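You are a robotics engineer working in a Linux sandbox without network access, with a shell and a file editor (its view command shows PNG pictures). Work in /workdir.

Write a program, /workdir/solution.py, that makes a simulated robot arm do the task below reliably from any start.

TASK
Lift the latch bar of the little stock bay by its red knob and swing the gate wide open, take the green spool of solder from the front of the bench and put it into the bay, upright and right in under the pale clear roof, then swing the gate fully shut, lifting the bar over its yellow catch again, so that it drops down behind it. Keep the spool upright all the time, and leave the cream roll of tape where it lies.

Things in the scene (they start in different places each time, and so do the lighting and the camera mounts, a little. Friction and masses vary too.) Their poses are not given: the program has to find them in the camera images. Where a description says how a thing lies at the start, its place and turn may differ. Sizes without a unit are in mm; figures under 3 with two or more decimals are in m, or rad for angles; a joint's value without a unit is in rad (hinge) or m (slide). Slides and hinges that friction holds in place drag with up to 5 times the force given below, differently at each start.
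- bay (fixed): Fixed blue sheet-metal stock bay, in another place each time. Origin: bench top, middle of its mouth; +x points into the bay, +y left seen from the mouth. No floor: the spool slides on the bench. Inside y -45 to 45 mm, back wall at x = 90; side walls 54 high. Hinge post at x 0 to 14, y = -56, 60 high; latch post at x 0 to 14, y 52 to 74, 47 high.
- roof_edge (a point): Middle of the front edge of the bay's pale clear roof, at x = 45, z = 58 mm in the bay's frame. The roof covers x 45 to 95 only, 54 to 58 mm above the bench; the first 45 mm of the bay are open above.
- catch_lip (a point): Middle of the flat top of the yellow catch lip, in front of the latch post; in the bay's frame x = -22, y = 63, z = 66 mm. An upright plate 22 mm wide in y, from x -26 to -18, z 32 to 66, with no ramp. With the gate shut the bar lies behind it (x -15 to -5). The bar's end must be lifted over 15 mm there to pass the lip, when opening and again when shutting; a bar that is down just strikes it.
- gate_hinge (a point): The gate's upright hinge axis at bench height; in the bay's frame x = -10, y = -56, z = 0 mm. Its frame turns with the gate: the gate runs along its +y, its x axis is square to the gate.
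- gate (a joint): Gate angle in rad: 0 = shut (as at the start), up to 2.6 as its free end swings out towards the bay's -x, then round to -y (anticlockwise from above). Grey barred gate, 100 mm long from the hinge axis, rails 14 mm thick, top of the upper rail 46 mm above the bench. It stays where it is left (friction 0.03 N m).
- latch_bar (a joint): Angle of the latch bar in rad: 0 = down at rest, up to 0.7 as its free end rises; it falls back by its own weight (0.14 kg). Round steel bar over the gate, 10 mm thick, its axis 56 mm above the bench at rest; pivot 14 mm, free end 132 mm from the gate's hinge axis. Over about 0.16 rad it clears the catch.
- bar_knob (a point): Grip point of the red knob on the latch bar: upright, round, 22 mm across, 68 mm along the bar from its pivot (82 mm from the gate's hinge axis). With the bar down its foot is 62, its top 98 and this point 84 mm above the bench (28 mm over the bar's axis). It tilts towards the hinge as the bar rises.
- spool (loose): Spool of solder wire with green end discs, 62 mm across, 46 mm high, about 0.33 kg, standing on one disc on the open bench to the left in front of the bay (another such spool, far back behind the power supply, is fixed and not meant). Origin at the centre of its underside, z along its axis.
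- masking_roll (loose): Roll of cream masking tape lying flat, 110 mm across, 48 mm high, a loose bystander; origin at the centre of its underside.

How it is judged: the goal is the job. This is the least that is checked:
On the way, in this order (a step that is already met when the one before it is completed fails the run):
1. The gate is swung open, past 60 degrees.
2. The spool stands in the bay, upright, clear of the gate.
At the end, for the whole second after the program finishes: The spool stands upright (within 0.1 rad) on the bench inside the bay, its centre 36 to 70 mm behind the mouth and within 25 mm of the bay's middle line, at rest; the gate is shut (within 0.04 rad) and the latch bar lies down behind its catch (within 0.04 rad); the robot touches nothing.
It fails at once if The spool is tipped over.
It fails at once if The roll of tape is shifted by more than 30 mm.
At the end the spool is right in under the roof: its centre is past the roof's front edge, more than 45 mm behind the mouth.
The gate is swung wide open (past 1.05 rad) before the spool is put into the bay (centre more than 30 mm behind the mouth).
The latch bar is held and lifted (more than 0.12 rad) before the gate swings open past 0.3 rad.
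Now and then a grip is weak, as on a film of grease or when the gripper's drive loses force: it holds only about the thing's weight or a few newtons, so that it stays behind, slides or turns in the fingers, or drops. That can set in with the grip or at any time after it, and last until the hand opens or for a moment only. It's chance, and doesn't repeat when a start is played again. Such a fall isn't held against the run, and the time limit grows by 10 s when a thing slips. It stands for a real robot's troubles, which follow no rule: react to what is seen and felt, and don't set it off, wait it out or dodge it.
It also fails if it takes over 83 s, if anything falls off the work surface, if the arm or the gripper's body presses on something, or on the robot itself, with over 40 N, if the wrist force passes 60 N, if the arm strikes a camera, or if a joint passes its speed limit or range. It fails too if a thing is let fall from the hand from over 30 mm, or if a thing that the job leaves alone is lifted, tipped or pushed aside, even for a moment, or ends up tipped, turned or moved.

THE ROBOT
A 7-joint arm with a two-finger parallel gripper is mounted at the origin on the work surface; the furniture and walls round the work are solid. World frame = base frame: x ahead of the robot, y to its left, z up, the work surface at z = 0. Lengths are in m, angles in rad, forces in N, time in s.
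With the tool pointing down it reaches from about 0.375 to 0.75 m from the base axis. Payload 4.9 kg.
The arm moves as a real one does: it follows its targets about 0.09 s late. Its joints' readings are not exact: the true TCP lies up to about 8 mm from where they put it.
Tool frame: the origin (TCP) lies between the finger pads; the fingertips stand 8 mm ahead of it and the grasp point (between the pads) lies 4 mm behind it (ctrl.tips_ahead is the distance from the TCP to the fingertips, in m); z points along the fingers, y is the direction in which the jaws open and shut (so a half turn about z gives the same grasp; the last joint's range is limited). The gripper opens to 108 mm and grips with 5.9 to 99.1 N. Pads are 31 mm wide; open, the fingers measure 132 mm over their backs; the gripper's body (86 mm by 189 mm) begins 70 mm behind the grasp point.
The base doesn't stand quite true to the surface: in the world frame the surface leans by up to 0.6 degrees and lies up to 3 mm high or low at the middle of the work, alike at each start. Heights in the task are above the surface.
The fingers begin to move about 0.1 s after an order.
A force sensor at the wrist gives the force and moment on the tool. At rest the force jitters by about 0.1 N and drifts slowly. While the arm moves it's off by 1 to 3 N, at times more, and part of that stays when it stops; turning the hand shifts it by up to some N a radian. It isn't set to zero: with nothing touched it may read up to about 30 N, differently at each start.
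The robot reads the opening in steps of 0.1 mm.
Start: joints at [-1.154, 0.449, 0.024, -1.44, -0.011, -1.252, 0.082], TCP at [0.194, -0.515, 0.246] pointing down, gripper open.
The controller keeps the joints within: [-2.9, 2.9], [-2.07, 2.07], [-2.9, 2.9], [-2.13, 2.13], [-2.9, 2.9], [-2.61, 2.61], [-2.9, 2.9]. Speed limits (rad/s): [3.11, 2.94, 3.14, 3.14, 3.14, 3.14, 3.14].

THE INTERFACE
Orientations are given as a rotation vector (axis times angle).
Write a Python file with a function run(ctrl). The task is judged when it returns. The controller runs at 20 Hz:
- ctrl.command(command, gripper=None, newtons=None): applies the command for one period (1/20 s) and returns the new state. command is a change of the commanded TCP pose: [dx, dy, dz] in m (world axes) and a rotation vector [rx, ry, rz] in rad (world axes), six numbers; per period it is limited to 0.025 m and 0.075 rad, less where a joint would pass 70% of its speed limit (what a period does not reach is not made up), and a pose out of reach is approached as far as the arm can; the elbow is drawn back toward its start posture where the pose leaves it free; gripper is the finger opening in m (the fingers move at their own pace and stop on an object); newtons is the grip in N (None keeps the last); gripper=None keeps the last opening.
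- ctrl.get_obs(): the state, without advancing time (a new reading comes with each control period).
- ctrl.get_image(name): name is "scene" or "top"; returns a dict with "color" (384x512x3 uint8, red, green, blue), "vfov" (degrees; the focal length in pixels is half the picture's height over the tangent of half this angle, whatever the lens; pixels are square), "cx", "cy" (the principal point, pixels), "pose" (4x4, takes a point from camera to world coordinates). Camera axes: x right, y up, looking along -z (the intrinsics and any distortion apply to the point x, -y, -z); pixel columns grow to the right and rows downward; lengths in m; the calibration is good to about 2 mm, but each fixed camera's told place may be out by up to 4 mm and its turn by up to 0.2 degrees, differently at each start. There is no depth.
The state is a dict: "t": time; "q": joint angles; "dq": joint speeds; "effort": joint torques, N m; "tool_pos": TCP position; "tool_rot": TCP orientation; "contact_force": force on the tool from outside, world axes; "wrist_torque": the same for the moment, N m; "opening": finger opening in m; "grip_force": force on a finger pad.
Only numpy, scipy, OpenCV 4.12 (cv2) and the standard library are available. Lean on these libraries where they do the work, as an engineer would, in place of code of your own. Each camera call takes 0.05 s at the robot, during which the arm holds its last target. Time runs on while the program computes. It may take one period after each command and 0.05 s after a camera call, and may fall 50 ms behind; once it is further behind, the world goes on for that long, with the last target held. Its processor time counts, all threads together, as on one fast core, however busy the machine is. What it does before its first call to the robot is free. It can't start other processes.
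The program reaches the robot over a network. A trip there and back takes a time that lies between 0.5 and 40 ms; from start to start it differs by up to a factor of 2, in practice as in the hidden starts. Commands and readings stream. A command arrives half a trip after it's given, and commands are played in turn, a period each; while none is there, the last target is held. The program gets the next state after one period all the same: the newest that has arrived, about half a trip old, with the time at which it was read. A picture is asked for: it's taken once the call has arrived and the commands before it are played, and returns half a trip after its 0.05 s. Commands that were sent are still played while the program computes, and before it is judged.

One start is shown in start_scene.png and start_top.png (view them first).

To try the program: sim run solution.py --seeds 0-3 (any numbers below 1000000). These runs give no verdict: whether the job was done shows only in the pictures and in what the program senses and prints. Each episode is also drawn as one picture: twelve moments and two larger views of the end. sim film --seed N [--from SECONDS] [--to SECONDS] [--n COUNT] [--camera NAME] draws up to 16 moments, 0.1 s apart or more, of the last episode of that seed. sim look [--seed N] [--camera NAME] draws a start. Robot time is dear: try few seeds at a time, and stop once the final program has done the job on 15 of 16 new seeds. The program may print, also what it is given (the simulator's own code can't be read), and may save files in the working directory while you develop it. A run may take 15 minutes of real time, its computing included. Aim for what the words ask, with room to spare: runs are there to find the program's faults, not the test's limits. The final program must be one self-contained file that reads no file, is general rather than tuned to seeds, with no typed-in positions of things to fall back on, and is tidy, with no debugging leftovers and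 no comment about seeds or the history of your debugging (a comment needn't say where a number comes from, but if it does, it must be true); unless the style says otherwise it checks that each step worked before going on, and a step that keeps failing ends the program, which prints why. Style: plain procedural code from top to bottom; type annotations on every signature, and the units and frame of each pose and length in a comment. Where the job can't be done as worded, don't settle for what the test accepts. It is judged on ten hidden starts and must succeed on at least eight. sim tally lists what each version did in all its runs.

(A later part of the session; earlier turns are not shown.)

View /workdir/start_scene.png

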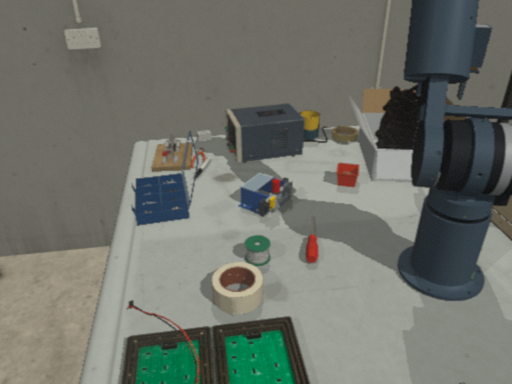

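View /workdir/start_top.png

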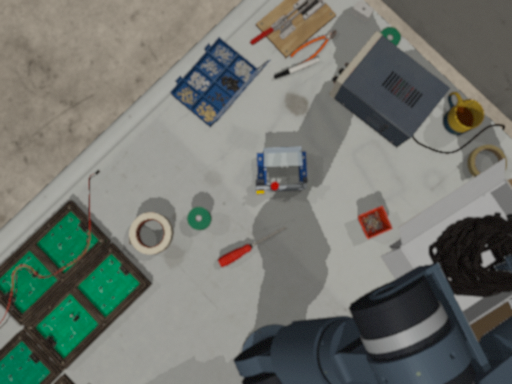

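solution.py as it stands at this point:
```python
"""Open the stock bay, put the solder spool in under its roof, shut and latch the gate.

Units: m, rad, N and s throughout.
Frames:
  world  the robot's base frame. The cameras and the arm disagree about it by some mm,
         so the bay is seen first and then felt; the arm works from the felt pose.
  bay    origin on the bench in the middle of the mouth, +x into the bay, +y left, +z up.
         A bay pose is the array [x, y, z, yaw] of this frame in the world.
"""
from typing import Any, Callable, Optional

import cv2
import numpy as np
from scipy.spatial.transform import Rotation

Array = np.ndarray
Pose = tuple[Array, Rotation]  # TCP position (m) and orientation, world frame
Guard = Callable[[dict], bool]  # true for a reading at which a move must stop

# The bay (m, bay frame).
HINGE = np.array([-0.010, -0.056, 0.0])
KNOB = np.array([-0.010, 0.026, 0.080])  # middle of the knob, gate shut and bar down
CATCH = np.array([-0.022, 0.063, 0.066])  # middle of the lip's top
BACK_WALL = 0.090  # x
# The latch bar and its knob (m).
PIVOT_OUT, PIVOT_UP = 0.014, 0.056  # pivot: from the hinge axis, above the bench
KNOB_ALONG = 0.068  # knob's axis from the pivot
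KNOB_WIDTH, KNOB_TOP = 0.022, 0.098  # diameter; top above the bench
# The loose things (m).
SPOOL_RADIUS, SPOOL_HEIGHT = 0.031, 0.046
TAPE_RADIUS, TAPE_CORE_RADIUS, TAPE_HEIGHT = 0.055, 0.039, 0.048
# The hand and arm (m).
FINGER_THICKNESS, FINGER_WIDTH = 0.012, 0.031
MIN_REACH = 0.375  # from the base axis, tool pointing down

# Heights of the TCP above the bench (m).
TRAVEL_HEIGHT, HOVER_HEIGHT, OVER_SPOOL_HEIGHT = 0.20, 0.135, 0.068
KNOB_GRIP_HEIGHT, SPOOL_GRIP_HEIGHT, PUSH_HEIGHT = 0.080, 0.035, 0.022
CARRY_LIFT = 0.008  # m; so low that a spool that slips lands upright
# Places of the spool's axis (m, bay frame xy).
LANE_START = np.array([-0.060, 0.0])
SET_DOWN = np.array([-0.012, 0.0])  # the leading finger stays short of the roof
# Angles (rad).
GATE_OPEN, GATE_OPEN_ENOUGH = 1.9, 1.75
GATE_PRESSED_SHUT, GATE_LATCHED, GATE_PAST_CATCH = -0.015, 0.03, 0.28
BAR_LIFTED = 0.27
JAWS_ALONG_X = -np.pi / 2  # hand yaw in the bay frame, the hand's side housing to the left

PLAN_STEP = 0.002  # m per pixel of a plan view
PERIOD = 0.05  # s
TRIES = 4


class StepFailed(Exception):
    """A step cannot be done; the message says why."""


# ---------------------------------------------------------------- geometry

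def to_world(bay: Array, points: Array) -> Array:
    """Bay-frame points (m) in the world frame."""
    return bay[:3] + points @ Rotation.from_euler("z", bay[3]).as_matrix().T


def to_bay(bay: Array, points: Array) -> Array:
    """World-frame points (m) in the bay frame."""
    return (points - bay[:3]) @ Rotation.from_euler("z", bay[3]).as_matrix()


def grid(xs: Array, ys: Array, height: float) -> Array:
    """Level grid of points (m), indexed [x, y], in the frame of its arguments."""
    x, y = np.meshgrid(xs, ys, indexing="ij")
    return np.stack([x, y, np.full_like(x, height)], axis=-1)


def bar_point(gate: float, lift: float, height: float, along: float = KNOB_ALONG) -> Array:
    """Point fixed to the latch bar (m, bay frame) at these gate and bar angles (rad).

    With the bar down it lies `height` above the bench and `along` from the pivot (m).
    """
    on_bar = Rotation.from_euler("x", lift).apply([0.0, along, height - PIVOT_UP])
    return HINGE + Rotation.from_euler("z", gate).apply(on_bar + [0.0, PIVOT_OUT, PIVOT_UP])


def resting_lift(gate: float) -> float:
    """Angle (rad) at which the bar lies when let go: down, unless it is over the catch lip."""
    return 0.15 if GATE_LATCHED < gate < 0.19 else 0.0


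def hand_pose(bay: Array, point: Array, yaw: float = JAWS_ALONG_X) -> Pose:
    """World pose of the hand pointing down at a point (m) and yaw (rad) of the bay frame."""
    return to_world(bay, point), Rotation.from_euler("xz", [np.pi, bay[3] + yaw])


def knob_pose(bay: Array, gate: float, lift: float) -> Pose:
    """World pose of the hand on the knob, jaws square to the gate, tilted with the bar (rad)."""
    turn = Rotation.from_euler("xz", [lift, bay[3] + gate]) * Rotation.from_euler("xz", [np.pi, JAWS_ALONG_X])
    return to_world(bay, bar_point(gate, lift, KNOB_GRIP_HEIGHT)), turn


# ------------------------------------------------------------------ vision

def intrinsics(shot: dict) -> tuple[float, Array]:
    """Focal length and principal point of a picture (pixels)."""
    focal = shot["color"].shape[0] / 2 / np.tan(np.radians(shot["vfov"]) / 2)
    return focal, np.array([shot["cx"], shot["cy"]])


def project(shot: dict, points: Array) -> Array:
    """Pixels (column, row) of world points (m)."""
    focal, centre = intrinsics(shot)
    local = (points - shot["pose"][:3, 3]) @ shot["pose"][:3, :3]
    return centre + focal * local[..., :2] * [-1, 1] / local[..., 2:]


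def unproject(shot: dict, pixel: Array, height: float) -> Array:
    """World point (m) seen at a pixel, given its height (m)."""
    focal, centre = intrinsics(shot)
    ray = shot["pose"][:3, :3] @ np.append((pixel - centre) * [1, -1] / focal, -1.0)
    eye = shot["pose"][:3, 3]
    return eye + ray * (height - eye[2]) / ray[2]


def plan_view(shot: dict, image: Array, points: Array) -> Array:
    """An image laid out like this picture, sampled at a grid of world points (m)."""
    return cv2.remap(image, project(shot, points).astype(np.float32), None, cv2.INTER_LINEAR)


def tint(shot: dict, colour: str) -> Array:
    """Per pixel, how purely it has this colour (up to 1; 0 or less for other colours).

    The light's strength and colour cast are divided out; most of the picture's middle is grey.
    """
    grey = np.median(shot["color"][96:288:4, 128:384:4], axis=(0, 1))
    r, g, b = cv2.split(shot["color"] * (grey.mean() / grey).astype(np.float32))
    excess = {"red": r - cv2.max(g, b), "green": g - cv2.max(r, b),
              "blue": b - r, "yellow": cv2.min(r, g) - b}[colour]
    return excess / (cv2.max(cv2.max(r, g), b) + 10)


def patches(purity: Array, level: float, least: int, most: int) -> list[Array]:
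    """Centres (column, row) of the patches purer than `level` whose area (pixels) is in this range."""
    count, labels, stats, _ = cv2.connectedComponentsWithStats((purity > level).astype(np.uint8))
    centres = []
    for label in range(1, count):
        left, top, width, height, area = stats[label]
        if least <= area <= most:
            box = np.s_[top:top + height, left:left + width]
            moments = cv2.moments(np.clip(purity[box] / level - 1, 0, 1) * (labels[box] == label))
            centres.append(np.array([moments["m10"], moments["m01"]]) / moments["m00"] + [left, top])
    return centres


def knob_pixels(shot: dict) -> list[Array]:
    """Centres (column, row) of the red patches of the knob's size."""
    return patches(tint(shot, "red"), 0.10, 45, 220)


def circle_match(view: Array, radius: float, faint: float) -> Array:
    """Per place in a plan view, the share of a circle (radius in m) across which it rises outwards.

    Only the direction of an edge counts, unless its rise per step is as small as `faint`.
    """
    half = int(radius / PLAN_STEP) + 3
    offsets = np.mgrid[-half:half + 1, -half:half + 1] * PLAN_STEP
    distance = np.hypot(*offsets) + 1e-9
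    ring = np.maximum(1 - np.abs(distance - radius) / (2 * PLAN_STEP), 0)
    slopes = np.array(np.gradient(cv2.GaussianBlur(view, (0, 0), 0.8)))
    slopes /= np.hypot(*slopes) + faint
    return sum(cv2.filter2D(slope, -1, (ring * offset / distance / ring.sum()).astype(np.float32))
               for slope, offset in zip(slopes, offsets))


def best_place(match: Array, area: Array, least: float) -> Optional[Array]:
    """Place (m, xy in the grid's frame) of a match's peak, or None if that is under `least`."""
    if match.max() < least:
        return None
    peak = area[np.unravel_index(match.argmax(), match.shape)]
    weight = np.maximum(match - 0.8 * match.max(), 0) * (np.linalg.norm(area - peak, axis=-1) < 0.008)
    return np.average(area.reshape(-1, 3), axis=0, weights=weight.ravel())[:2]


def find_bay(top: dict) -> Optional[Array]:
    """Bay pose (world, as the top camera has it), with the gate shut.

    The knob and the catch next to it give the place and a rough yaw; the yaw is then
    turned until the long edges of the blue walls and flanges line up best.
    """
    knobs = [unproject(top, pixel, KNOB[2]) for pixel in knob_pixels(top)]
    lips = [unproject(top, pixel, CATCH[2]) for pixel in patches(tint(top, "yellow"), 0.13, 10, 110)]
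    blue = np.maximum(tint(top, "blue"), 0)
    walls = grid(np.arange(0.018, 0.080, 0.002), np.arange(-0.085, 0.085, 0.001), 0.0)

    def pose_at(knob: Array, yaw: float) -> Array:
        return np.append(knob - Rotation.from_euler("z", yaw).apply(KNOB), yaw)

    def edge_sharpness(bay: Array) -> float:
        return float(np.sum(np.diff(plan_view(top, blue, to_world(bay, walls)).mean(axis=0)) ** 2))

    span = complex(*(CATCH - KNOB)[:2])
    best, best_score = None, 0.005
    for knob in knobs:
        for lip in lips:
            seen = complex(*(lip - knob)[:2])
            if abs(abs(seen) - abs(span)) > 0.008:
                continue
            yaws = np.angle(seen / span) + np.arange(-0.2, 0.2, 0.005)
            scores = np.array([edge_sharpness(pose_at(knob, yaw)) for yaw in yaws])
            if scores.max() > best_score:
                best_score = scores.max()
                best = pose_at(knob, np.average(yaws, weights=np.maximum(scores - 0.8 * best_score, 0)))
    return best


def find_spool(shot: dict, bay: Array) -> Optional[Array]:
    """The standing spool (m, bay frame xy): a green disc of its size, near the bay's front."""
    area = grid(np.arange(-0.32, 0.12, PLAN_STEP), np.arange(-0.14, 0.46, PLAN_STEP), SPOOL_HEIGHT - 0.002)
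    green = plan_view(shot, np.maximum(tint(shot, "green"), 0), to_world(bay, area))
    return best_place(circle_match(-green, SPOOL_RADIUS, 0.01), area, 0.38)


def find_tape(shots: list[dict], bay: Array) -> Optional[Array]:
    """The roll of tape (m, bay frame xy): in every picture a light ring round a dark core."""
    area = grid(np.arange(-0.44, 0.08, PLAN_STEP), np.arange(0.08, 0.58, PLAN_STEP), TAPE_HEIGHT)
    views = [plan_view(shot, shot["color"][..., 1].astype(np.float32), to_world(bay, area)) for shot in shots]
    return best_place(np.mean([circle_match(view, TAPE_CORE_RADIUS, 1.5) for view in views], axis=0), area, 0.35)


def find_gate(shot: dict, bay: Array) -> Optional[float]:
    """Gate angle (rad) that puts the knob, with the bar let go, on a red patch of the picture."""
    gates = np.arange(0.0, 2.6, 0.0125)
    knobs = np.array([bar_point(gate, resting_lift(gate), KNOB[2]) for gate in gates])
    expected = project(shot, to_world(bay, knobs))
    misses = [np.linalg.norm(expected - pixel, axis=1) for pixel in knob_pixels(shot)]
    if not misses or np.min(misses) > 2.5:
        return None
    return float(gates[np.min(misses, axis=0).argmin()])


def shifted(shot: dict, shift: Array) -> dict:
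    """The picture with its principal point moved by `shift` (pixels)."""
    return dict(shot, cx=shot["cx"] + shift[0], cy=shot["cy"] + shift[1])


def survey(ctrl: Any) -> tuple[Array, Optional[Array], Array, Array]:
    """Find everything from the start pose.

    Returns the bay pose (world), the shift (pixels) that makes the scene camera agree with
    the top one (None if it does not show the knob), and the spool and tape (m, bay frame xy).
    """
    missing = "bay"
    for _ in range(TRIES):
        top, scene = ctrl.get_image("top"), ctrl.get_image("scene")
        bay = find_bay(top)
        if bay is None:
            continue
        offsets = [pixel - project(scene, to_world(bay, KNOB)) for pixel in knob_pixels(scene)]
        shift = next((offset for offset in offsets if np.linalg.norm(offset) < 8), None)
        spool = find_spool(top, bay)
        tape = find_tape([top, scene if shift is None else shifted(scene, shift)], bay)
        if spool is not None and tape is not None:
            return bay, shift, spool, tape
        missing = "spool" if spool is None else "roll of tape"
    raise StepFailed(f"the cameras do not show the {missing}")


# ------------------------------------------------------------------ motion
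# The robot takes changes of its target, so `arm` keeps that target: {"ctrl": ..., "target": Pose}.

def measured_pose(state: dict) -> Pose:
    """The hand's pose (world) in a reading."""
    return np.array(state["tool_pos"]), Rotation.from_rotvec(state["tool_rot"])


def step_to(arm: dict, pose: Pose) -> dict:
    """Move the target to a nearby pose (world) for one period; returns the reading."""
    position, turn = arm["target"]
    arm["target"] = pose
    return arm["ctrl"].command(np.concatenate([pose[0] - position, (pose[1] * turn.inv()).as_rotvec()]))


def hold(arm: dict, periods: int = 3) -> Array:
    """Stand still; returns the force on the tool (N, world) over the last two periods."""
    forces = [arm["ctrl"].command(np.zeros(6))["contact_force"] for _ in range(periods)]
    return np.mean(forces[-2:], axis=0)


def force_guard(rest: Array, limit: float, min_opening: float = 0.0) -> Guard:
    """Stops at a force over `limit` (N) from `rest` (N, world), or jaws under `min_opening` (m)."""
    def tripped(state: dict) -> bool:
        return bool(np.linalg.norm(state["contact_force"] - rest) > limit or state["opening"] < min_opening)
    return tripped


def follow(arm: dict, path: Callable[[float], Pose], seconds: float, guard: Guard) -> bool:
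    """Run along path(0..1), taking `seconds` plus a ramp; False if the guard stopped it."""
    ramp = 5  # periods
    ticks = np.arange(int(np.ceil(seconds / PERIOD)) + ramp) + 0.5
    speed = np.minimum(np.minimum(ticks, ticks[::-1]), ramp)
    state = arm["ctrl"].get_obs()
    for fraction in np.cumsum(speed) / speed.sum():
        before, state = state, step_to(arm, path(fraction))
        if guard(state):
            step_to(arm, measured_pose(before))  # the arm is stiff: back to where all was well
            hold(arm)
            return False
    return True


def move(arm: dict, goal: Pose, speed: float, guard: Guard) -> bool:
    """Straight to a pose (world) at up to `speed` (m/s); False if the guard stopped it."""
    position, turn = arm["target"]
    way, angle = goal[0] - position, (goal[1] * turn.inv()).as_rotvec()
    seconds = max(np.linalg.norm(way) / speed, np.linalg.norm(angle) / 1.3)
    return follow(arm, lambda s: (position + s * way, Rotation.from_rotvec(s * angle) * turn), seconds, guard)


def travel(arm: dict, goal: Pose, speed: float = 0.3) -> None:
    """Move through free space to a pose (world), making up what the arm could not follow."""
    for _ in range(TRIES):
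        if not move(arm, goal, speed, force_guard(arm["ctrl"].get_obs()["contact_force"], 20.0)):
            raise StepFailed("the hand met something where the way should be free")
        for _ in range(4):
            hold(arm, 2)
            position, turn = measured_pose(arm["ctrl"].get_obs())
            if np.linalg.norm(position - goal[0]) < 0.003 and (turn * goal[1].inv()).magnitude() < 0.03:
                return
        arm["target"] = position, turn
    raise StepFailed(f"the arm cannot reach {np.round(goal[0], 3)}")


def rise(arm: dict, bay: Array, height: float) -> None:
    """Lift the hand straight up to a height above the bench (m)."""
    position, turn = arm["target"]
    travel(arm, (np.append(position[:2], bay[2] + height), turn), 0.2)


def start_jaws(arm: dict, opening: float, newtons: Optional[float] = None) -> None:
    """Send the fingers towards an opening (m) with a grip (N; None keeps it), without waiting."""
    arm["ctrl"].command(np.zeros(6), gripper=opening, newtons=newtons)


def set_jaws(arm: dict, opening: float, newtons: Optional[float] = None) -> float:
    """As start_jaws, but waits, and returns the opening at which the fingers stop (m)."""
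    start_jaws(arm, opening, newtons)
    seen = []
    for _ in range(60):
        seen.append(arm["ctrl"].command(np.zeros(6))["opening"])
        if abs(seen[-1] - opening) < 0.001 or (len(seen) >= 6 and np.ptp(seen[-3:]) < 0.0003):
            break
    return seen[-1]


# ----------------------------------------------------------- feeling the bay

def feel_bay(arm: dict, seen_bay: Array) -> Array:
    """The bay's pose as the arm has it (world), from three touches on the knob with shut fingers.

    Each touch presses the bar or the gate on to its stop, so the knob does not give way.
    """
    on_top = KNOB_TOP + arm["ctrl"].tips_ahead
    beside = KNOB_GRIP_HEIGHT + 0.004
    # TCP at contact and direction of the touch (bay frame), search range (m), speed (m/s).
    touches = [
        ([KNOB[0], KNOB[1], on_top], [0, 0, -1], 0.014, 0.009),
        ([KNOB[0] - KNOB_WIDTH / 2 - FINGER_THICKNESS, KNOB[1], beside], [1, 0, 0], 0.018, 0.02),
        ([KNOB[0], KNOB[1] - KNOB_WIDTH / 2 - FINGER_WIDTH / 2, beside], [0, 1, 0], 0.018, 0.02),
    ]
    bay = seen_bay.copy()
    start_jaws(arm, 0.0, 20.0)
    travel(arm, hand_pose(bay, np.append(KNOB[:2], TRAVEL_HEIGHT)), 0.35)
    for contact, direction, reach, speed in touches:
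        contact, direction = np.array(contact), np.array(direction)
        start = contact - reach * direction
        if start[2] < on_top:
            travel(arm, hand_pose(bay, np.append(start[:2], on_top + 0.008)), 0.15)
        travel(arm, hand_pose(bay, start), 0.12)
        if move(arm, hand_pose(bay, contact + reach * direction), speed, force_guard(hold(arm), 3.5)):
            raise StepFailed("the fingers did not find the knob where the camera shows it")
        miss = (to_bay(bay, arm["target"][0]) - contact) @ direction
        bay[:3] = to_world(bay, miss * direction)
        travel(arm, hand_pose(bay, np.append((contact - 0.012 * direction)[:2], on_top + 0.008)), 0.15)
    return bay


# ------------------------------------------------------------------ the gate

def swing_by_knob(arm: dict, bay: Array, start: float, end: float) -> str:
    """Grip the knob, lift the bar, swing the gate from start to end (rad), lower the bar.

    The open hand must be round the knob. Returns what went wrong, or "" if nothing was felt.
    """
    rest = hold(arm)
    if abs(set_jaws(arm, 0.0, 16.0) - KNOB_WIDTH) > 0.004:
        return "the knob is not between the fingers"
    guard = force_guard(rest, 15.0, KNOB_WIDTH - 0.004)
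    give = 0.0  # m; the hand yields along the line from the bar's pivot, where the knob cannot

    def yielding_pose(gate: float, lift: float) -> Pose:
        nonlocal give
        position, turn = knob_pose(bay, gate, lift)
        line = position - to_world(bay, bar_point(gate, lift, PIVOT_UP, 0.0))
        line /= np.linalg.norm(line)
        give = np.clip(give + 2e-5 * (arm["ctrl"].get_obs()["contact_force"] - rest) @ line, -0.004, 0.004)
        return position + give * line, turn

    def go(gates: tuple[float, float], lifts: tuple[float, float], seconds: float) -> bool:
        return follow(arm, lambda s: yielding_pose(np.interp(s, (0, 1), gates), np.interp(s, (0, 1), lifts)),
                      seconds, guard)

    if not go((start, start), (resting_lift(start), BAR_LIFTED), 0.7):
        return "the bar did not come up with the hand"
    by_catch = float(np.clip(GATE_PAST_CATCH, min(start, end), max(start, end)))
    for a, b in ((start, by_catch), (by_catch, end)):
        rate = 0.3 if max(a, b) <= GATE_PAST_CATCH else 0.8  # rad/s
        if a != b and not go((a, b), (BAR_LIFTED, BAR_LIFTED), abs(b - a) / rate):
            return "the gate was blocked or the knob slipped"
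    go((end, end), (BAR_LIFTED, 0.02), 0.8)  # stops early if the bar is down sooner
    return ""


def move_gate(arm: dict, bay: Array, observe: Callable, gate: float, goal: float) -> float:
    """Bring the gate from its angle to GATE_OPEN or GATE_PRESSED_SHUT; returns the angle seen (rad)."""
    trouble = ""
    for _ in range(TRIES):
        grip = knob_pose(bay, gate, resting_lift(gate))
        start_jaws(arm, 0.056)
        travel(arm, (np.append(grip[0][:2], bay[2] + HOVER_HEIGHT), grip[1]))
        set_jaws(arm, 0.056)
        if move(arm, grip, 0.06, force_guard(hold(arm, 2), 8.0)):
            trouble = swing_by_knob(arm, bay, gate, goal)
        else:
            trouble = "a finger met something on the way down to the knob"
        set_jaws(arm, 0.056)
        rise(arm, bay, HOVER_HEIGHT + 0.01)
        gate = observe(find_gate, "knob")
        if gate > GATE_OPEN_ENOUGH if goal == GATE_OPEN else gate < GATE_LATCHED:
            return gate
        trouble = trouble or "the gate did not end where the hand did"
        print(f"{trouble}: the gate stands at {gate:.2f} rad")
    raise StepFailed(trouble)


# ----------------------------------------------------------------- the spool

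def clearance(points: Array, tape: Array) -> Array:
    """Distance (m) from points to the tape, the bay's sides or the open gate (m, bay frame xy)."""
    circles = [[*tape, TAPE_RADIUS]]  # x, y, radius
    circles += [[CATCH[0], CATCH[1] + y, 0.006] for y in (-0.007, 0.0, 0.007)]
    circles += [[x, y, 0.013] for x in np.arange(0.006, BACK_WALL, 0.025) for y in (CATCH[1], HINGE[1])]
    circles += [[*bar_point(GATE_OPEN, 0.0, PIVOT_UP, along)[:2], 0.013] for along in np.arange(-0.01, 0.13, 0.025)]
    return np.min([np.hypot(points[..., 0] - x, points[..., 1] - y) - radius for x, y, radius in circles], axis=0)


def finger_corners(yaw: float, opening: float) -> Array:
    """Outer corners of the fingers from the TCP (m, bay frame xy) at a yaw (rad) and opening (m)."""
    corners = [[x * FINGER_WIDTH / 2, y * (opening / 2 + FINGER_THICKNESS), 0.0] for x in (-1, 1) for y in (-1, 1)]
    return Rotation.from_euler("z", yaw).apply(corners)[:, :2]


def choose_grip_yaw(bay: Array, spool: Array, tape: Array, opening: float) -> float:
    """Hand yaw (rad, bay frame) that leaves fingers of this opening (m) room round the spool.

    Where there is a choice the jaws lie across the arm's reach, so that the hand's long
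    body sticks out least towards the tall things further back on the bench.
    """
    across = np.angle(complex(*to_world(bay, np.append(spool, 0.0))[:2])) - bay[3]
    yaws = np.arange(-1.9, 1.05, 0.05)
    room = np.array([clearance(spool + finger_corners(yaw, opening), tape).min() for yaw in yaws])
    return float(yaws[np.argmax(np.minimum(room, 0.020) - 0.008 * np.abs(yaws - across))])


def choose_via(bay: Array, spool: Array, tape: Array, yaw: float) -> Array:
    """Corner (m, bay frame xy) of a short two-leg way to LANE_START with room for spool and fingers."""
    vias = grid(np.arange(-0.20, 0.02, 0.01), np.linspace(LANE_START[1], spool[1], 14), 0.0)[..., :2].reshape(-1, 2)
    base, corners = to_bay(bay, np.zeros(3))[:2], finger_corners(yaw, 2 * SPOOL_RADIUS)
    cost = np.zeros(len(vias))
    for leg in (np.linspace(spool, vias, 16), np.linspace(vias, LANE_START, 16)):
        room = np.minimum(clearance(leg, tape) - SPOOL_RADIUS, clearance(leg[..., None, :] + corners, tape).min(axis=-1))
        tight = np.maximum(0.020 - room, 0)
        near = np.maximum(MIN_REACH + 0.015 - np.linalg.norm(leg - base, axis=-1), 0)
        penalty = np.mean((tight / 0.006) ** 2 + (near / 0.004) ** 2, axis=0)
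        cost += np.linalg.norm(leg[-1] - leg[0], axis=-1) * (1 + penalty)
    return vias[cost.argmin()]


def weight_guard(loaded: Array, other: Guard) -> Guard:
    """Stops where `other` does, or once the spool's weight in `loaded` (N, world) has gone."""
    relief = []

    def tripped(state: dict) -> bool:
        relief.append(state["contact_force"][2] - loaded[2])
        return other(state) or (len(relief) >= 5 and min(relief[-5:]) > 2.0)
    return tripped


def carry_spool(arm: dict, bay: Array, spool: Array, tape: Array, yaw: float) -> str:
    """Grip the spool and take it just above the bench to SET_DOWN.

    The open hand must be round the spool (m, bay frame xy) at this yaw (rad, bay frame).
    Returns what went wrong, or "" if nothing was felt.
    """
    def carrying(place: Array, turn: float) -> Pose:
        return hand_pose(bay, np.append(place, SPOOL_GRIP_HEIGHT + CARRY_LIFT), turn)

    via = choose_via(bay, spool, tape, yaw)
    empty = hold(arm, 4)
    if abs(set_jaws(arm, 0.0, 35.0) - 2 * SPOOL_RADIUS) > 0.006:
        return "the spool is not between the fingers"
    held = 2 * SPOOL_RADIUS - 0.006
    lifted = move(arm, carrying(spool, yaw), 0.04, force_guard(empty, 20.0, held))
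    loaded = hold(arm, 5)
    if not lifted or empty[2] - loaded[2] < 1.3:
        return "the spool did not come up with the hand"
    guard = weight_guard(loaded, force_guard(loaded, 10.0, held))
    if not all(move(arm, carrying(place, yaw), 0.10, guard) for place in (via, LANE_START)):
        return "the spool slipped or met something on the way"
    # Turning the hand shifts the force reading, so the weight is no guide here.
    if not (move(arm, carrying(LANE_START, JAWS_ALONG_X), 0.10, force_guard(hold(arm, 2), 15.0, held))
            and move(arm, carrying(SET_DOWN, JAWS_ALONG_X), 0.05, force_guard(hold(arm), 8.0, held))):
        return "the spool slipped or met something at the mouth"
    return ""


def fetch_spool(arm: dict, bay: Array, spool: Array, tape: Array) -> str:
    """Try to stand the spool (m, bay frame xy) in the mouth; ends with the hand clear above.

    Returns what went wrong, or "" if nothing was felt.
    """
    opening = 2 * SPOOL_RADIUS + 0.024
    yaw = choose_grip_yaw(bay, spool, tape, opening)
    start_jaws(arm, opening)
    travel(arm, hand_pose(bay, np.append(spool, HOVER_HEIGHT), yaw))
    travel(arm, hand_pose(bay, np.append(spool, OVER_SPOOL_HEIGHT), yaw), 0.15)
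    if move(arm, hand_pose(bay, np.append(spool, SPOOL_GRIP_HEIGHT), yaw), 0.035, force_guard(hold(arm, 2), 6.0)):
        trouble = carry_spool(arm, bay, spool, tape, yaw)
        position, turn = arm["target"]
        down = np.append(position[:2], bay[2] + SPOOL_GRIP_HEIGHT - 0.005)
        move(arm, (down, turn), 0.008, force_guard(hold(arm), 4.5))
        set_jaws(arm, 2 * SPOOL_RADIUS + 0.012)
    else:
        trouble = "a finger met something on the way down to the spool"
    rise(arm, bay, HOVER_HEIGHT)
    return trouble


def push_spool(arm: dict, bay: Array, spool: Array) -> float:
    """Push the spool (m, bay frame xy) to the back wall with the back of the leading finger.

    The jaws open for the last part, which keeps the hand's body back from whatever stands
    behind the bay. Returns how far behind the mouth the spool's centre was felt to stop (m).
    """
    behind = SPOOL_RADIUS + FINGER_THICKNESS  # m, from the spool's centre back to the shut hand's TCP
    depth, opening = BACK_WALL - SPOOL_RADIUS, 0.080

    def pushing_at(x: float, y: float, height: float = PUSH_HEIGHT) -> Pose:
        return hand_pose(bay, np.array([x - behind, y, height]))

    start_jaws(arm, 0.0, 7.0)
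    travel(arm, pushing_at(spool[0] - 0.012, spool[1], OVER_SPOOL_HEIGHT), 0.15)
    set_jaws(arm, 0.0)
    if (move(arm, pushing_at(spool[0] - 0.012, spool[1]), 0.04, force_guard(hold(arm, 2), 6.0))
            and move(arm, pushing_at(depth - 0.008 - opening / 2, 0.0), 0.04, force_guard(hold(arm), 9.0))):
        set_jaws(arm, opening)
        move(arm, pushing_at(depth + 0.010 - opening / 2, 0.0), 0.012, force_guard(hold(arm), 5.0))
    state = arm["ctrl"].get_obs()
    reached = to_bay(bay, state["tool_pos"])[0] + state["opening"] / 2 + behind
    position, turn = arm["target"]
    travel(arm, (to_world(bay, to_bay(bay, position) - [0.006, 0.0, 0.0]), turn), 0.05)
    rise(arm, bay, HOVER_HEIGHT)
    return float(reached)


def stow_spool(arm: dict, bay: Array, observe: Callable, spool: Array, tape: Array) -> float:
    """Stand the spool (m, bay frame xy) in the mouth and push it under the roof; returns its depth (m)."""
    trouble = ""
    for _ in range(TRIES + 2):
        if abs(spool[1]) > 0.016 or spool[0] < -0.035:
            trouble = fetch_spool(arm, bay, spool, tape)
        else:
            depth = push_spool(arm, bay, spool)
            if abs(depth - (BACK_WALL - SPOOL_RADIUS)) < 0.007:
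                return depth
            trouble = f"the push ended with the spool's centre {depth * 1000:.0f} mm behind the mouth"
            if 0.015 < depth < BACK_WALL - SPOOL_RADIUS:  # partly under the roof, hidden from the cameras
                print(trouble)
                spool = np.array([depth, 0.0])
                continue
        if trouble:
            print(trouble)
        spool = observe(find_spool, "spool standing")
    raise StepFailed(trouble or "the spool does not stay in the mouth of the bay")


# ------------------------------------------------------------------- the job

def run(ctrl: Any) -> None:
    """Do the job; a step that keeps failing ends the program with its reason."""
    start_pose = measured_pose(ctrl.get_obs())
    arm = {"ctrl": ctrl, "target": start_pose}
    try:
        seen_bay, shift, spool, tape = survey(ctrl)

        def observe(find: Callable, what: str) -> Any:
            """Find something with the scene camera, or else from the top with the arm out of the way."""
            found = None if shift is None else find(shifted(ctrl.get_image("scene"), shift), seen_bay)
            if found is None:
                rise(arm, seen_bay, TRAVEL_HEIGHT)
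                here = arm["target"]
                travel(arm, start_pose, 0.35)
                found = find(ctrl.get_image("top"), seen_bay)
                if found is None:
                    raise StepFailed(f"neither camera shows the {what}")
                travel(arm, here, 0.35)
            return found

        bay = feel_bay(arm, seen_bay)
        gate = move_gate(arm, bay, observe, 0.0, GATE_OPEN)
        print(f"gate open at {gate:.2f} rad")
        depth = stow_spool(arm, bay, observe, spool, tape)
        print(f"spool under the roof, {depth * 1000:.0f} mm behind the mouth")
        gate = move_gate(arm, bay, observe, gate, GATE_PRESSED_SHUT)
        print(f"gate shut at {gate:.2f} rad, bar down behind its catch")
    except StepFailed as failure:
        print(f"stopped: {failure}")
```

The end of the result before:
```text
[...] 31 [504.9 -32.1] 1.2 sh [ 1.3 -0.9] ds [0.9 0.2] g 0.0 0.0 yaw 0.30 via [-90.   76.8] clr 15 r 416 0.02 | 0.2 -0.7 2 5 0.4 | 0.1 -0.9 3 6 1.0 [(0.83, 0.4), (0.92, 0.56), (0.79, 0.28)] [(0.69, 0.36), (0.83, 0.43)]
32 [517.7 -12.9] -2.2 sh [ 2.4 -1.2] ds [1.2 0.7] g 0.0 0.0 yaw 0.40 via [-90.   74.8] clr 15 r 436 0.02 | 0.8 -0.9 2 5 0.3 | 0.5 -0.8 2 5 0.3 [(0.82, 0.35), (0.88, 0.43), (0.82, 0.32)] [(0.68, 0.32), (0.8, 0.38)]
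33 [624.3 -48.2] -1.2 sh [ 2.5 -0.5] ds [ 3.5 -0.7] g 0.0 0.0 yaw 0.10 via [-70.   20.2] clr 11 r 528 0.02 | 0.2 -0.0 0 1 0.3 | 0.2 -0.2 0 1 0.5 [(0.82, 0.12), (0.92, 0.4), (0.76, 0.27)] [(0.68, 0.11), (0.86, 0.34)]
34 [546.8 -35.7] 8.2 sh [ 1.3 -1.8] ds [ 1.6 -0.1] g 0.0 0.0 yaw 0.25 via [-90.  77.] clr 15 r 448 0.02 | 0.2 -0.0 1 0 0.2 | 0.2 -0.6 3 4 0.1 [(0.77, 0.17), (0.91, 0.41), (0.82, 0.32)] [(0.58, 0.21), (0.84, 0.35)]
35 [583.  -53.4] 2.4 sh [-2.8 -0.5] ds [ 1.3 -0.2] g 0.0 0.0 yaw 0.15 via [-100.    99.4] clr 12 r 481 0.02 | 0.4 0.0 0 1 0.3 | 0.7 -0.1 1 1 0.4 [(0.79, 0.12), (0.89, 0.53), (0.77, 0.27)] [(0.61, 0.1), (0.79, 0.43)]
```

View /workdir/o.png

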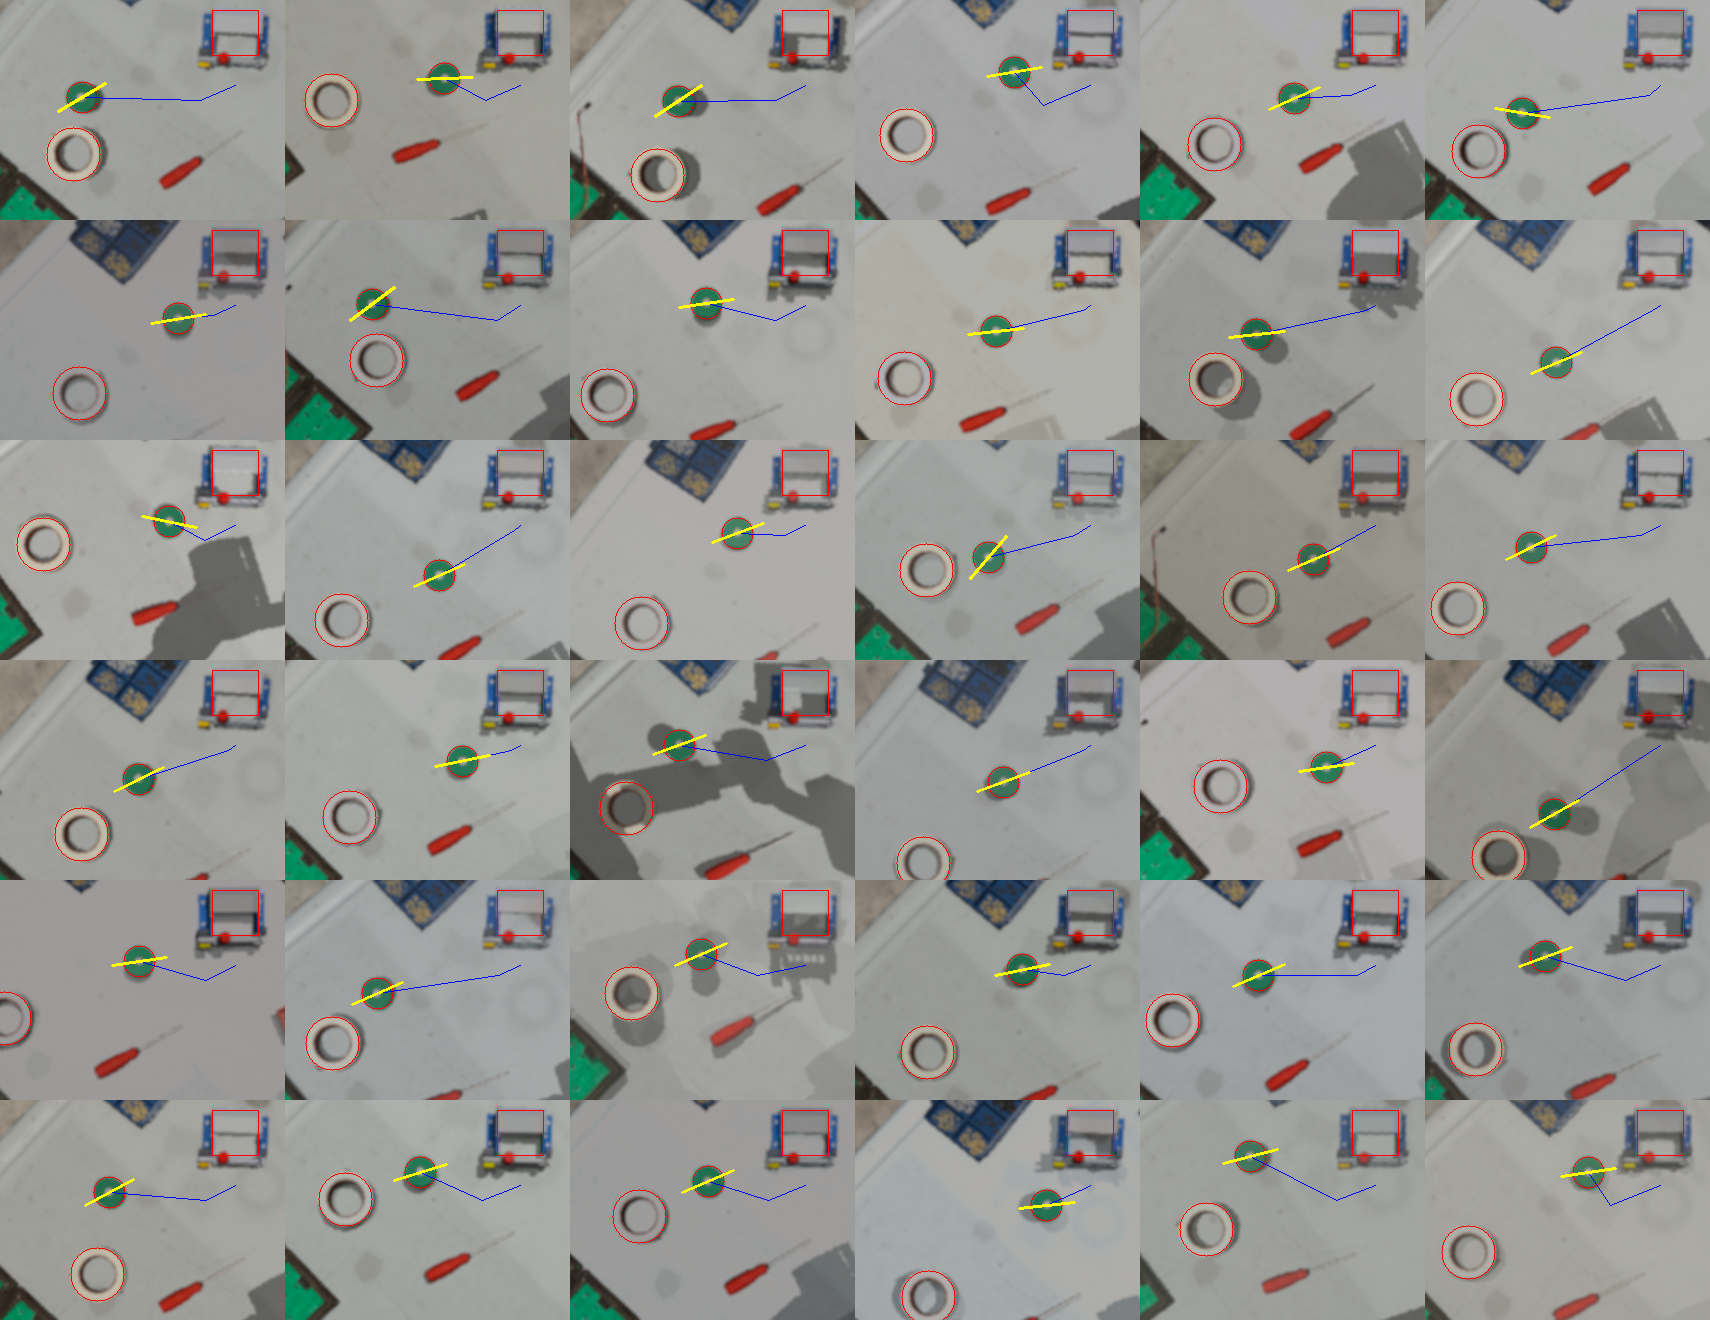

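```bash
cd /workdir; cat > t6.py <<'E'
import pickle
from solution import *
np.set_printoptions(precision=1,suppress=True,linewidth=200)
def veil(s,a,V=135): return dict(s,color=np.clip(s['color']*(1-a)+a*V+np.random.randn(384,512,3),0,255).astype('u1'))
A=[];V=[]
for k in range(36):
    d=pickle.load(open(f'data/c{k}.pkl','rb')); bay=find_bay(d['top']); knob=to_world(bay,KNOB); row=[np.degrees(bay[3])]
    for top in (d['top'],veil(d['top'],.4)):
        blue=np.maximum(tint(top,'blue'),0)
        for ys in ([np.arange(.062,.082,.001)],[-np.arange(.062,.082,.001)],[np.arange(.062,.082,.001),-np.arange(.062,.082,.001)]):
            yaws=bay[3]+np.arange(-.2,.2,.005); sc=[]
            for y in yaws:
                b=np.append(knob-Rotation.from_euler('z',y).apply(KNOB),y); tot=0
                for Y in ys:
                    g=grid(np.arange(.020,.082,.002),Y,.002)
                    p=plan_view(top,blue,to_world(b,g)); tot+=np.sum(np.maximum(-np.diff(p.mean(0)),0)**2)
                sc.append(tot)
            sc=np.array(sc); row.append(np.degrees(np.average(yaws,weights=np.maximum(sc-.85*sc.max(),0))))
    # line fit through the left flange's outer edge
    for top in (d['top'],veil(d['top'],.4)):
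      blue=np.maximum(tint(top,'blue'),0)
      for sg in(1,-1):
        xs=np.arange(.022,.080,.002); Y=np.arange(.061,.080,.0005); p=plan_view(top,blue,to_world(bay,grid(xs,sg*Y,.002)))
        w=np.maximum(-np.diff(p,axis=1),0)**2; e=sg*(w*Y[1:]).sum(1)/w.sum(1); row.append(np.degrees(bay[3]+np.polyfit(xs,e,1)[0]))
    A.append(row); print(k,np.array(row),round(e.mean()*1e3,1))
    V.append(plan_view(d['top'],d['top']['color'],to_world(bay,grid(np.arange(.11,-.04,-.0005),np.arange(.09,-.09,-.0005),.002))))
A=np.array(A); D=A-np.median(A,1)[:,None]; print(D.mean(0),D.std(0),abs(D).max(0),A.min(0),A.max(0),sep='\n')
E
python3 t6.py
```

```text
0 [-5.4 -9.4 -6.4 -7.8 -9.5 -6.5 -7.9 -8.2 -7.7 -8.3 -7.6] -70.7
1 [8.5 7.2 8.1 7.7 7.4 8.3 7.8 7.9 7.5 7.8 7.6] -67.9
2 [-4.2 -9.2 -5.1 -7.1 -9.2 -5.2 -7.5 -7.2 -7.2 -7.5 -6.7] -70.4
3 [3.3 0.1 3.3 1.4 0.1 3.4 1.5 1.2 1.9 1.3 2. ] -69.7
4 [-2.5 -4.9 -2.6 -3.9 -4.8 -2.7 -3.9 -3.7 -4.5 -3.6 -4.6] -68.9
5 [-5.9 -8.5 -5.8 -7.2 -8.7 -5.7 -7.3 -7.4 -7.1 -7.5 -7.1] -68.7
6 [-0.5 -3.5  0.5 -1.7 -3.5  0.3 -1.7 -2.5 -2.  -2.8 -2.6] -69.2
7 [-3.  -5.3 -3.6 -4.5 -5.4 -3.4 -4.5 -4.8 -4.9 -4.8 -5. ] -69.1
8 [6.9 3.  6.6 4.7 2.7 6.7 4.7 4.2 4.4 4.3 4.3] -69.7
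9 [5.8 3.1 5.8 4.8 3.2 6.  4.8 4.6 4.2 4.5 3.9] -67.9
10 [-5.5 -9.8 -5.8 -7.8 -9.7 -5.6 -8.1 -8.2 -7.7 -8.2 -8.4] -70.1
11 [-4.  -7.1 -3.7 -5.6 -6.9 -3.7 -5.6 -6.1 -6.3 -6.4 -6.3] -69.5
12 [8.3 4.9 7.7 6.4 4.8 7.7 6.4 5.8 6.3 5.8 6.2] -69.4
13 [-3.5 -7.1 -3.1 -5.6 -7.3 -3.  -5.6 -6.  -5.8 -6.  -5.7] -69.6
14 [-6.7 -9.2 -5.4 -7.6 -9.2 -5.6 -7.6 -8.4 -7.6 -8.1 -7.9] -68.7
15 [-2.2 -4.8 -2.3 -3.7 -4.9 -2.1 -3.7 -3.9 -3.6 -4.3 -3.9] -69.9
16 [-1.7 -3.5 -0.8 -2.1 -3.4 -0.6 -2.1 -2.7 -2.2 -2.5 -2.1] -68.2
17 [-5.4 -8.5 -5.7 -7.3 -8.7 -5.6 -7.3 -7.6 -7.8 -7.8 -7.5] -69.4
18 [-3.7 -9.3 -4.7 -7.1 -9.3 -4.6 -7.  -6.4 -7.8 -6.9 -7.5] -70.7
19 [-0.6 -3.5 -0.9 -2.3 -3.7 -0.7 -2.2 -2.5 -2.4 -2.5 -2.2] -69.4
20 [ 2.1 -0.8  1.6  0.6 -0.9  1.8  0.9  0.2 -0.1  0.2  0.1] -68.9
21 [-5.8 -9.  -4.6 -6.4 -9.  -4.5 -6.1 -8.  -6.9 -8.3 -6.9] -69.2
22 [4.  1.3 4.2 2.9 1.3 4.  2.8 2.4 2.8 2.6 2.7] -68.3
23 [-3.9 -8.8 -4.4 -6.8 -8.6 -4.4 -6.9 -7.1 -7.  -7.2 -6.9] -70.9
24 [-0.5 -0.5  0.3  0.  -0.6  0.4  0.  -0.2 -1.  -0.2 -0.8] -66.1
25 [5.6 1.6 5.6 3.7 1.5 5.7 3.7 2.6 3.3 2.7 3.2] -69.5
26 [-1.  -2.8 -1.  -1.9 -2.5 -1.  -1.8 -2.4 -2.2 -2.2 -2.3] -68.4
27 [-0.4 -5.3 -0.6 -3.3 -4.6 -0.4 -2.8 -2.9 -4.1 -2.8 -4.3] -70.5
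28 [-4.5 -9.2 -6.4 -7.9 -9.1 -6.3 -7.9 -7.6 -8.4 -7.1 -8.2] -70.8
29 [ 3.5 -0.2  3.9  2.   0.4  4.2  2.5  0.5  1.6  0.7  1.7] -69.4
30 [-1.7 -5.3 -1.9 -3.6 -5.1 -1.9 -3.6 -4.1 -4.  -3.8 -4.1] -69.4
31 [ 1.2 -1.4  0.6 -0.2 -1.1  0.5 -0.1 -0.6 -0.7 -0.2 -0.6] -68.9
32 [-2.2 -4.  -1.7 -2.8 -4.2 -1.6 -2.8 -3.5 -3.4 -3.5 -3.3] -68.1
33 [-1.2 -6.4 -1.9 -4.  -6.4 -1.7 -3.7 -4.8 -4.8 -4.9 -4.8] -70.4
34 [8.2 6.9 8.7 8.  6.8 8.7 8.  7.7 7.5 8.1 7.2] -67.5
35 [2.4 1.3 4.3 2.7 1.2 4.2 2.6 2.  2.3 2.3 2.8] -67.4
[ 1.7 -1.4  1.7  0.1 -1.3  1.8  0.2 -0.2 -0.2 -0.2 -0.2]
[0.9 0.5 0.6 0.2 0.5 0.6 0.3 0.3 0.3 0.4 0.4]
[3.6 2.5 2.9 0.8 2.3 3.  1.1 1.2 1.3 1.4 1.5]
[-6.7 -9.8 -6.4 -7.9 -9.7 -6.5 -8.1 -8.4 -8.4 -8.3 -8.4]
[8.5 7.2 8.7 8.  7.4 8.7 8.  7.9 7.5 8.1 7.6]
```

```bash
cd /workdir; python3 - <<'E'
import re
s=open('solution.py').read()
m=re.search(r'def find_bay\(.*?\n\n\n',s,re.S)
s=s[:m.start()]+'''def flange_edges(top: dict, blue: Array, bay: Array) -> tuple[float, float]:
    """Slant (rad) of the outer edges of the two blue flanges in this bay frame, and their contrast."""
    xs, ys = np.arange(0.022, 0.080, 0.002), FLANGE_EDGE + np.arange(-0.008, 0.012, 0.0005)
    slants, contrasts = [], []
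    for side in (1, -1):
        strip = plan_view(top, blue, to_world(bay, grid(xs, side * ys, 0.002)))
        fall = np.maximum(-np.diff(strip, axis=1), 0)
        edge = side * np.average(np.broadcast_to(ys[1:], fall.shape), axis=1, weights=fall ** 2 + 1e-9)
        slants.append(np.polyfit(xs, edge, 1)[0])
        contrasts.append(np.mean(strip.max(axis=1) - strip[:, -1]))
    return float(np.mean(slants)), float(min(contrasts))


def find_bay(top: dict) -> Optional[Array]:
    """Bay pose (world, as the top camera has it), with the gate shut.

    The knob gives the place, the catch next to it a rough yaw, and the flanges the exact one.
    """
    knobs = [unproject(top, pixel, KNOB[2]) for pixel in knob_pixels(top)]
    lips = [unproject(top, pixel, CATCH[2]) for pixel in patches(tint(top, "yellow"), 0.13, 10, 110)]
    blue = np.maximum(tint(top, "blue"), 0)
    span = complex(*(CATCH - KNOB)[:2])
    best, best_contrast = None, 0.08
    for knob in knobs:
        for lip in lips:
            seen = complex(*(lip - knob)[:2])
            if abs(abs(seen) - abs(span)) > 0.008:
                continue
            yaw = np.angle(seen / span)
            for _ in range(5):
                bay = np.append(knob - Rotation.from_euler("z", yaw).apply(KNOB), yaw)
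                slant, contrast = flange_edges(top, blue, bay)
                yaw += np.clip(slant, -0.05, 0.05)
            if contrast > best_contrast and abs(slant) < 0.02:
                best, best_contrast = bay, contrast
    return best


'''+s[m.end():]
s=s.replace("BACK_WALL = 0.090  # x\n","BACK_WALL = 0.090  # x\nFLANGE_EDGE = 0.068  # |y| of the outer edges of the flanges on the bench\n").replace("area, 0.38)","area, 0.5)").replace("area, 0.35)","area, 0.55)")
open('solution.py','w').write(s)
E
python3 t5.py | sed 's/sh \[.*clr/clr/' | cut -c1-110; python3 - <<'E'
import pickle
from solution import *
r=[]
for k in range(36):
    top=pickle.load(open(f'data/c{k}.pkl','rb'))['top'];bay=find_bay(top)
    lip=min([unproject(top,p,CATCH[2]) for p in patches(tint(top,"yellow"),0.13,10,110)],key=lambda p:np.linalg.norm(p-bay[:3]))
    r.append(list((to_bay(bay,lip)-CATCH)[:2]*1e3)+[flange_edges(top,np.maximum(tint(top,'blue'),0),bay)[1]])
r=np.array(r);print(r.min(0),r.max(0))
log,ims=pickle.load(open('logs/2.pkl','rb'))
class C:
    def get_image(s,n): return ims[0 if n=='top' else 1][2]
bay,sh,s,t=survey(C())
for T,n,i in ims[2:]: print(T,find_gate(shifted(i,sh),bay),find_spool(shifted(i,sh),bay),[np.round(p,1) for p in knob_pixels(i) if 220<p[0]<320 and p[1]<200])
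E
```

```text
0 [499.8 -23.3] -8.1 clr 11 r 424 0.03 | 0.2 -0.0 1 0 0.2 | 0.1 -0.3 2 2 0.2 [(0.81, 0.51), (0.88, 0.41), (0.8
1 [491.8 -66.1] 7.7 clr 11 r 393 0.02 | 0.4 0.0 0 0 0.1 | 0.5 0.1 1 1 0.2 [(0.82, 0.11), (0.92, 0.42), (0.81, 
2 [561.1  32.5] -7.3 clr 11 r 493 0.02 | 0.4 0.2 1 1 0.3 | 0.4 0.5 2 3 0.3 [(0.81, 0.37), (0.88, 0.47), (0.83,
3 [574.5 -44.8] 1.3 clr 12 r 475 0.02 | 0.3 -0.0 0 0 0.2 | 0.5 0.3 0 2 0.2 [(0.82, 0.13), (0.86, 0.42), (0.8, 
4 [474.  -10.5] -4.2 clr 14 r 400 0.02 | 0.1 0.1 1 1 0.3 | 0.1 0.1 0 1 0.4 [(0.82, 0.41), (0.85, 0.44), (0.82,
5 [505.7 -19.3] -7.2 clr 11 r 433 0.02 | 0.0 -0.0 0 0 0.2 | 0.2 -0.1 0 1 0.3 [(0.83, 0.39), (0.83, 0.38), (0.8
6 [632.1 -51.2] -2.8 clr 12 r 551 0.02 | 0.4 0.1 0 0 0.1 | 0.5 -0.3 1 2 0.1 [(0.79, 0.12), (0.86, 0.41), (0.79
7 [491.7   9.9] -4.8 clr 10 r 411 0.02 | 0.2 0.0 0 0 0.1 | 0.2 -0.0 1 1 0.5 [(0.83, 0.38), (0.81, 0.43), (0.82
8 [612.1 -39.5] 4.0 clr 13 r 529 0.02 | 0.4 0.2 1 1 0.1 | 0.7 0.3 1 2 0.2 [(0.82, 0.12), (0.83, 0.54), (0.82, 
9 [580.9 -78.9] 3.9 clr 12 r 462 0.02 | 0.3 0.0 0 1 0.2 | 0.5 -0.1 0 1 0.3 [(0.83, 0.12), (0.87, 0.49), (0.79,
10 [555.1 -52.5] -8.2 clr 12 r 482 0.02 | 0.4 -0.1 1 1 0.2 | 0.4 0.3 1 1 0.2 [(0.82, 0.13), (0.92, 0.37), (0.8
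11 [588.1 -78.6] -6.6 clr 14 r 452 0.02 | 0.3 0.1 0 0 0.2 | 0.5 0.1 0 1 0.2 [(0.79, 0.11), (0.89, 0.46), (0.77
12 [528. -16.] 6.0 clr 12 r 434 0.02 | 0.2 -0.3 1 2 0.1 | 0.2 0.1 0 1 0.2 [(0.82, 0.43), (0.91, 0.45), (0.73, 
13 [576.9 -31. ] -6.2 clr 15 r 451 0.02 | roll of tape | 0.3 0.2 1 3 None [(0.82, 0.11), (0.8, 0.4), (0.82, 0.
14 [603.2 -26.9] -7.9 clr 15 r 532 0.02 | 0.6 0.2 0 1 0.0 | 0.8 0.2 0 1 0.0 [(0.79, 0.1), (0.89, 0.47), (0.79,
15 [519.3  -8.4] -3.7 clr 12 r 437 0.02 | 0.4 0.1 0 0 0.1 | 0.4 -0.0 0 0 0.1 [(0.8, 0.34), (0.87, 0.47), (0.83
16 [543.3  46.7] -2.4 clr 14 r 454 0.02 | 0.1 -0.2 0 1 0.2 | 0.4 0.2 1 1 0.2 [(0.8, 0.39), (0.91, 0.46), (0.82
17 [546.4 -99.2] -8.0 clr 12 r 471 0.02 | 0.3 0.0 0 0 0.1 | 0.6 0.5 2 4 0.2 [(0.79, 0.12), (0.88, 0.41), (0.82
18 [613.8  -9.2] -7.5 clr 12 r 533 0.02 | 0.4 0.1 0 1 0.1 | 0.4 -0.3 1 2 0.2 [(0.82, 0.13), (0.89, 0.43), (0.7
19 [518.8 -41.2] -2.4 clr 13 r 436 0.02 | 0.3 0.2 0 1 0.1 | 0.5 0.1 0 1 0.2 [(0.82, 0.17), (0.86, 0.44), (0.82
20 [582.4 -43.2] 0.0 clr 15 r 494 0.02 | 0.2 -0.2 1 2 0.1 | 0.1 -0.1 1 1 0.2 [(0.79, 0.14), (0.84, 0.34), (0.8
21 [621.3 -50. ] -7.5 clr 15 r 525 0.02 | 0.4 -0.0 0 1 0.2 | 0.6 -0.1 1 1 0.3 [(0.78, 0.11), (0.93, 0.57), (0.
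22 [537.3  11.9] 2.6 clr 13 r 439 0.02 | 0.2 0.2 1 1 0.3 | 0.2 -0.2 0 2 0.6 [(0.83, 0.39), (0.87, 0.41), (0.78
23 [613.7 -29. ] -7.1 clr 12 r 476 0.02 | 0.3 0.1 0 0 0.2 | 0.2 -0.3 2 3 0.3 [(0.82, 0.13), (0.92, 0.42), (0.8
24 [ 523.4 -127. ] -0.7 clr 12 r 439 0.02 | 0.6 0.1 0 1 0.1 | 0.6 0.3 1 2 0.2 [(0.82, 0.15), (0.87, 0.52), (0.
25 [619.1 -20.9] 2.8 clr 14 r 525 0.02 | 0.3 0.1 0 1 0.3 | 0.3 0.0 0 0 0.3 [(0.8, 0.13), (0.9, 0.4), (0.83, 0.
26 [459.9 -44.2] -2.3 clr 12 r 388 0.02 | 0.5 -0.2 1 1 0.0 | 0.3 -0.4 1 2 0.1 [(0.78, 0.46), (0.92, 0.46), (0.
27 [602.9  -8.7] -3.6 clr 15 r 528 0.02 | 0.4 -0.0 0 0 0.1 | 0.6 0.2 0 1 0.1 [(0.83, 0.12), (0.89, 0.51), (0.8
28 [536.4 -87.1] -8.3 clr 14 r 464 0.02 | 0.1 0.2 1 1 0.2 | 0.3 0.2 1 1 0.4 [(0.83, 0.12), (0.92, 0.59), (0.78
29 [580.1 -12.7] 1.2 clr 15 r 492 0.02 | 0.6 0.6 2 4 0.2 | 0.5 0.2 1 1 0.2 [(0.78, 0.12), (0.92, 0.55), (0.82,
30 [551.1 -10.3] -4.1 clr 12 r 469 0.02 | 0.4 0.1 0 1 0.1 | 0.2 -0.1 0 1 0.2 [(0.82, 0.14), (0.91, 0.42), (0.8
31 [504.1 -32.3] -0.5 clr 15 r 417 0.02 | 0.2 -0.1 0 1 0.4 | 0.5 0.2 1 1 0.9 [(0.83, 0.42), (0.92, 0.56), (0.7
32 [517.1 -13.1] -3.4 clr 14 r 437 0.02 | 0.4 -0.1 0 0 0.3 | 0.3 0.2 1 1 0.4 [(0.82, 0.37), (0.88, 0.43), (0.8
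33 [622.7 -48.7] -4.6 clr 12 r 528 0.02 | 0.2 -0.1 0 1 0.3 | 0.0 -0.0 0 1 0.4 [(0.82, 0.13), (0.93, 0.4), (0.7
34 [546.6 -35.8] 7.6 clr 15 r 448 0.02 | 0.2 -0.1 1 1 0.2 | 0.3 -0.2 1 2 0.1 [(0.77, 0.24), (0.91, 0.41), (0.8
35 [582.8 -53.4] 2.0 clr 12 r 481 0.02 | 0.4 0.2 0 1 0.3 | 0.6 -0.2 1 2 0.4 [(0.78, 0.12), (0.88, 0.53), (0.77
[-2.95365578 -1.7328453   0.33482292] [-0.34997894  0.98811049  0.57285535]
0.2 0.0 [-0.12173779  0.27621145] [array([258.3, 174.7]), array([252. , 189.1])]
12.7667 0.0125 [-0.12168008  0.27625833] [array([258.4, 175.3]), array([251.9, 189.5])]
21.4333 1.9125 [-0.12168337  0.27628814] [array([304.3, 171.1]), array([251.8, 188.9])]
33.1083 1.9375 [-0.01266642  0.00405072] [array([304.3, 170.5])]
40.375 1.9375 None [array([304.3, 170.5]), array([251.8, 189.5])]
49.6917 0.025 None [array([271.4, 124.8]), array([258.6, 175.3]), array([252.1, 189.2])]
55.2583 0.0125 None [array([258.4, 175.3]), array([251.9, 189.7])]
```

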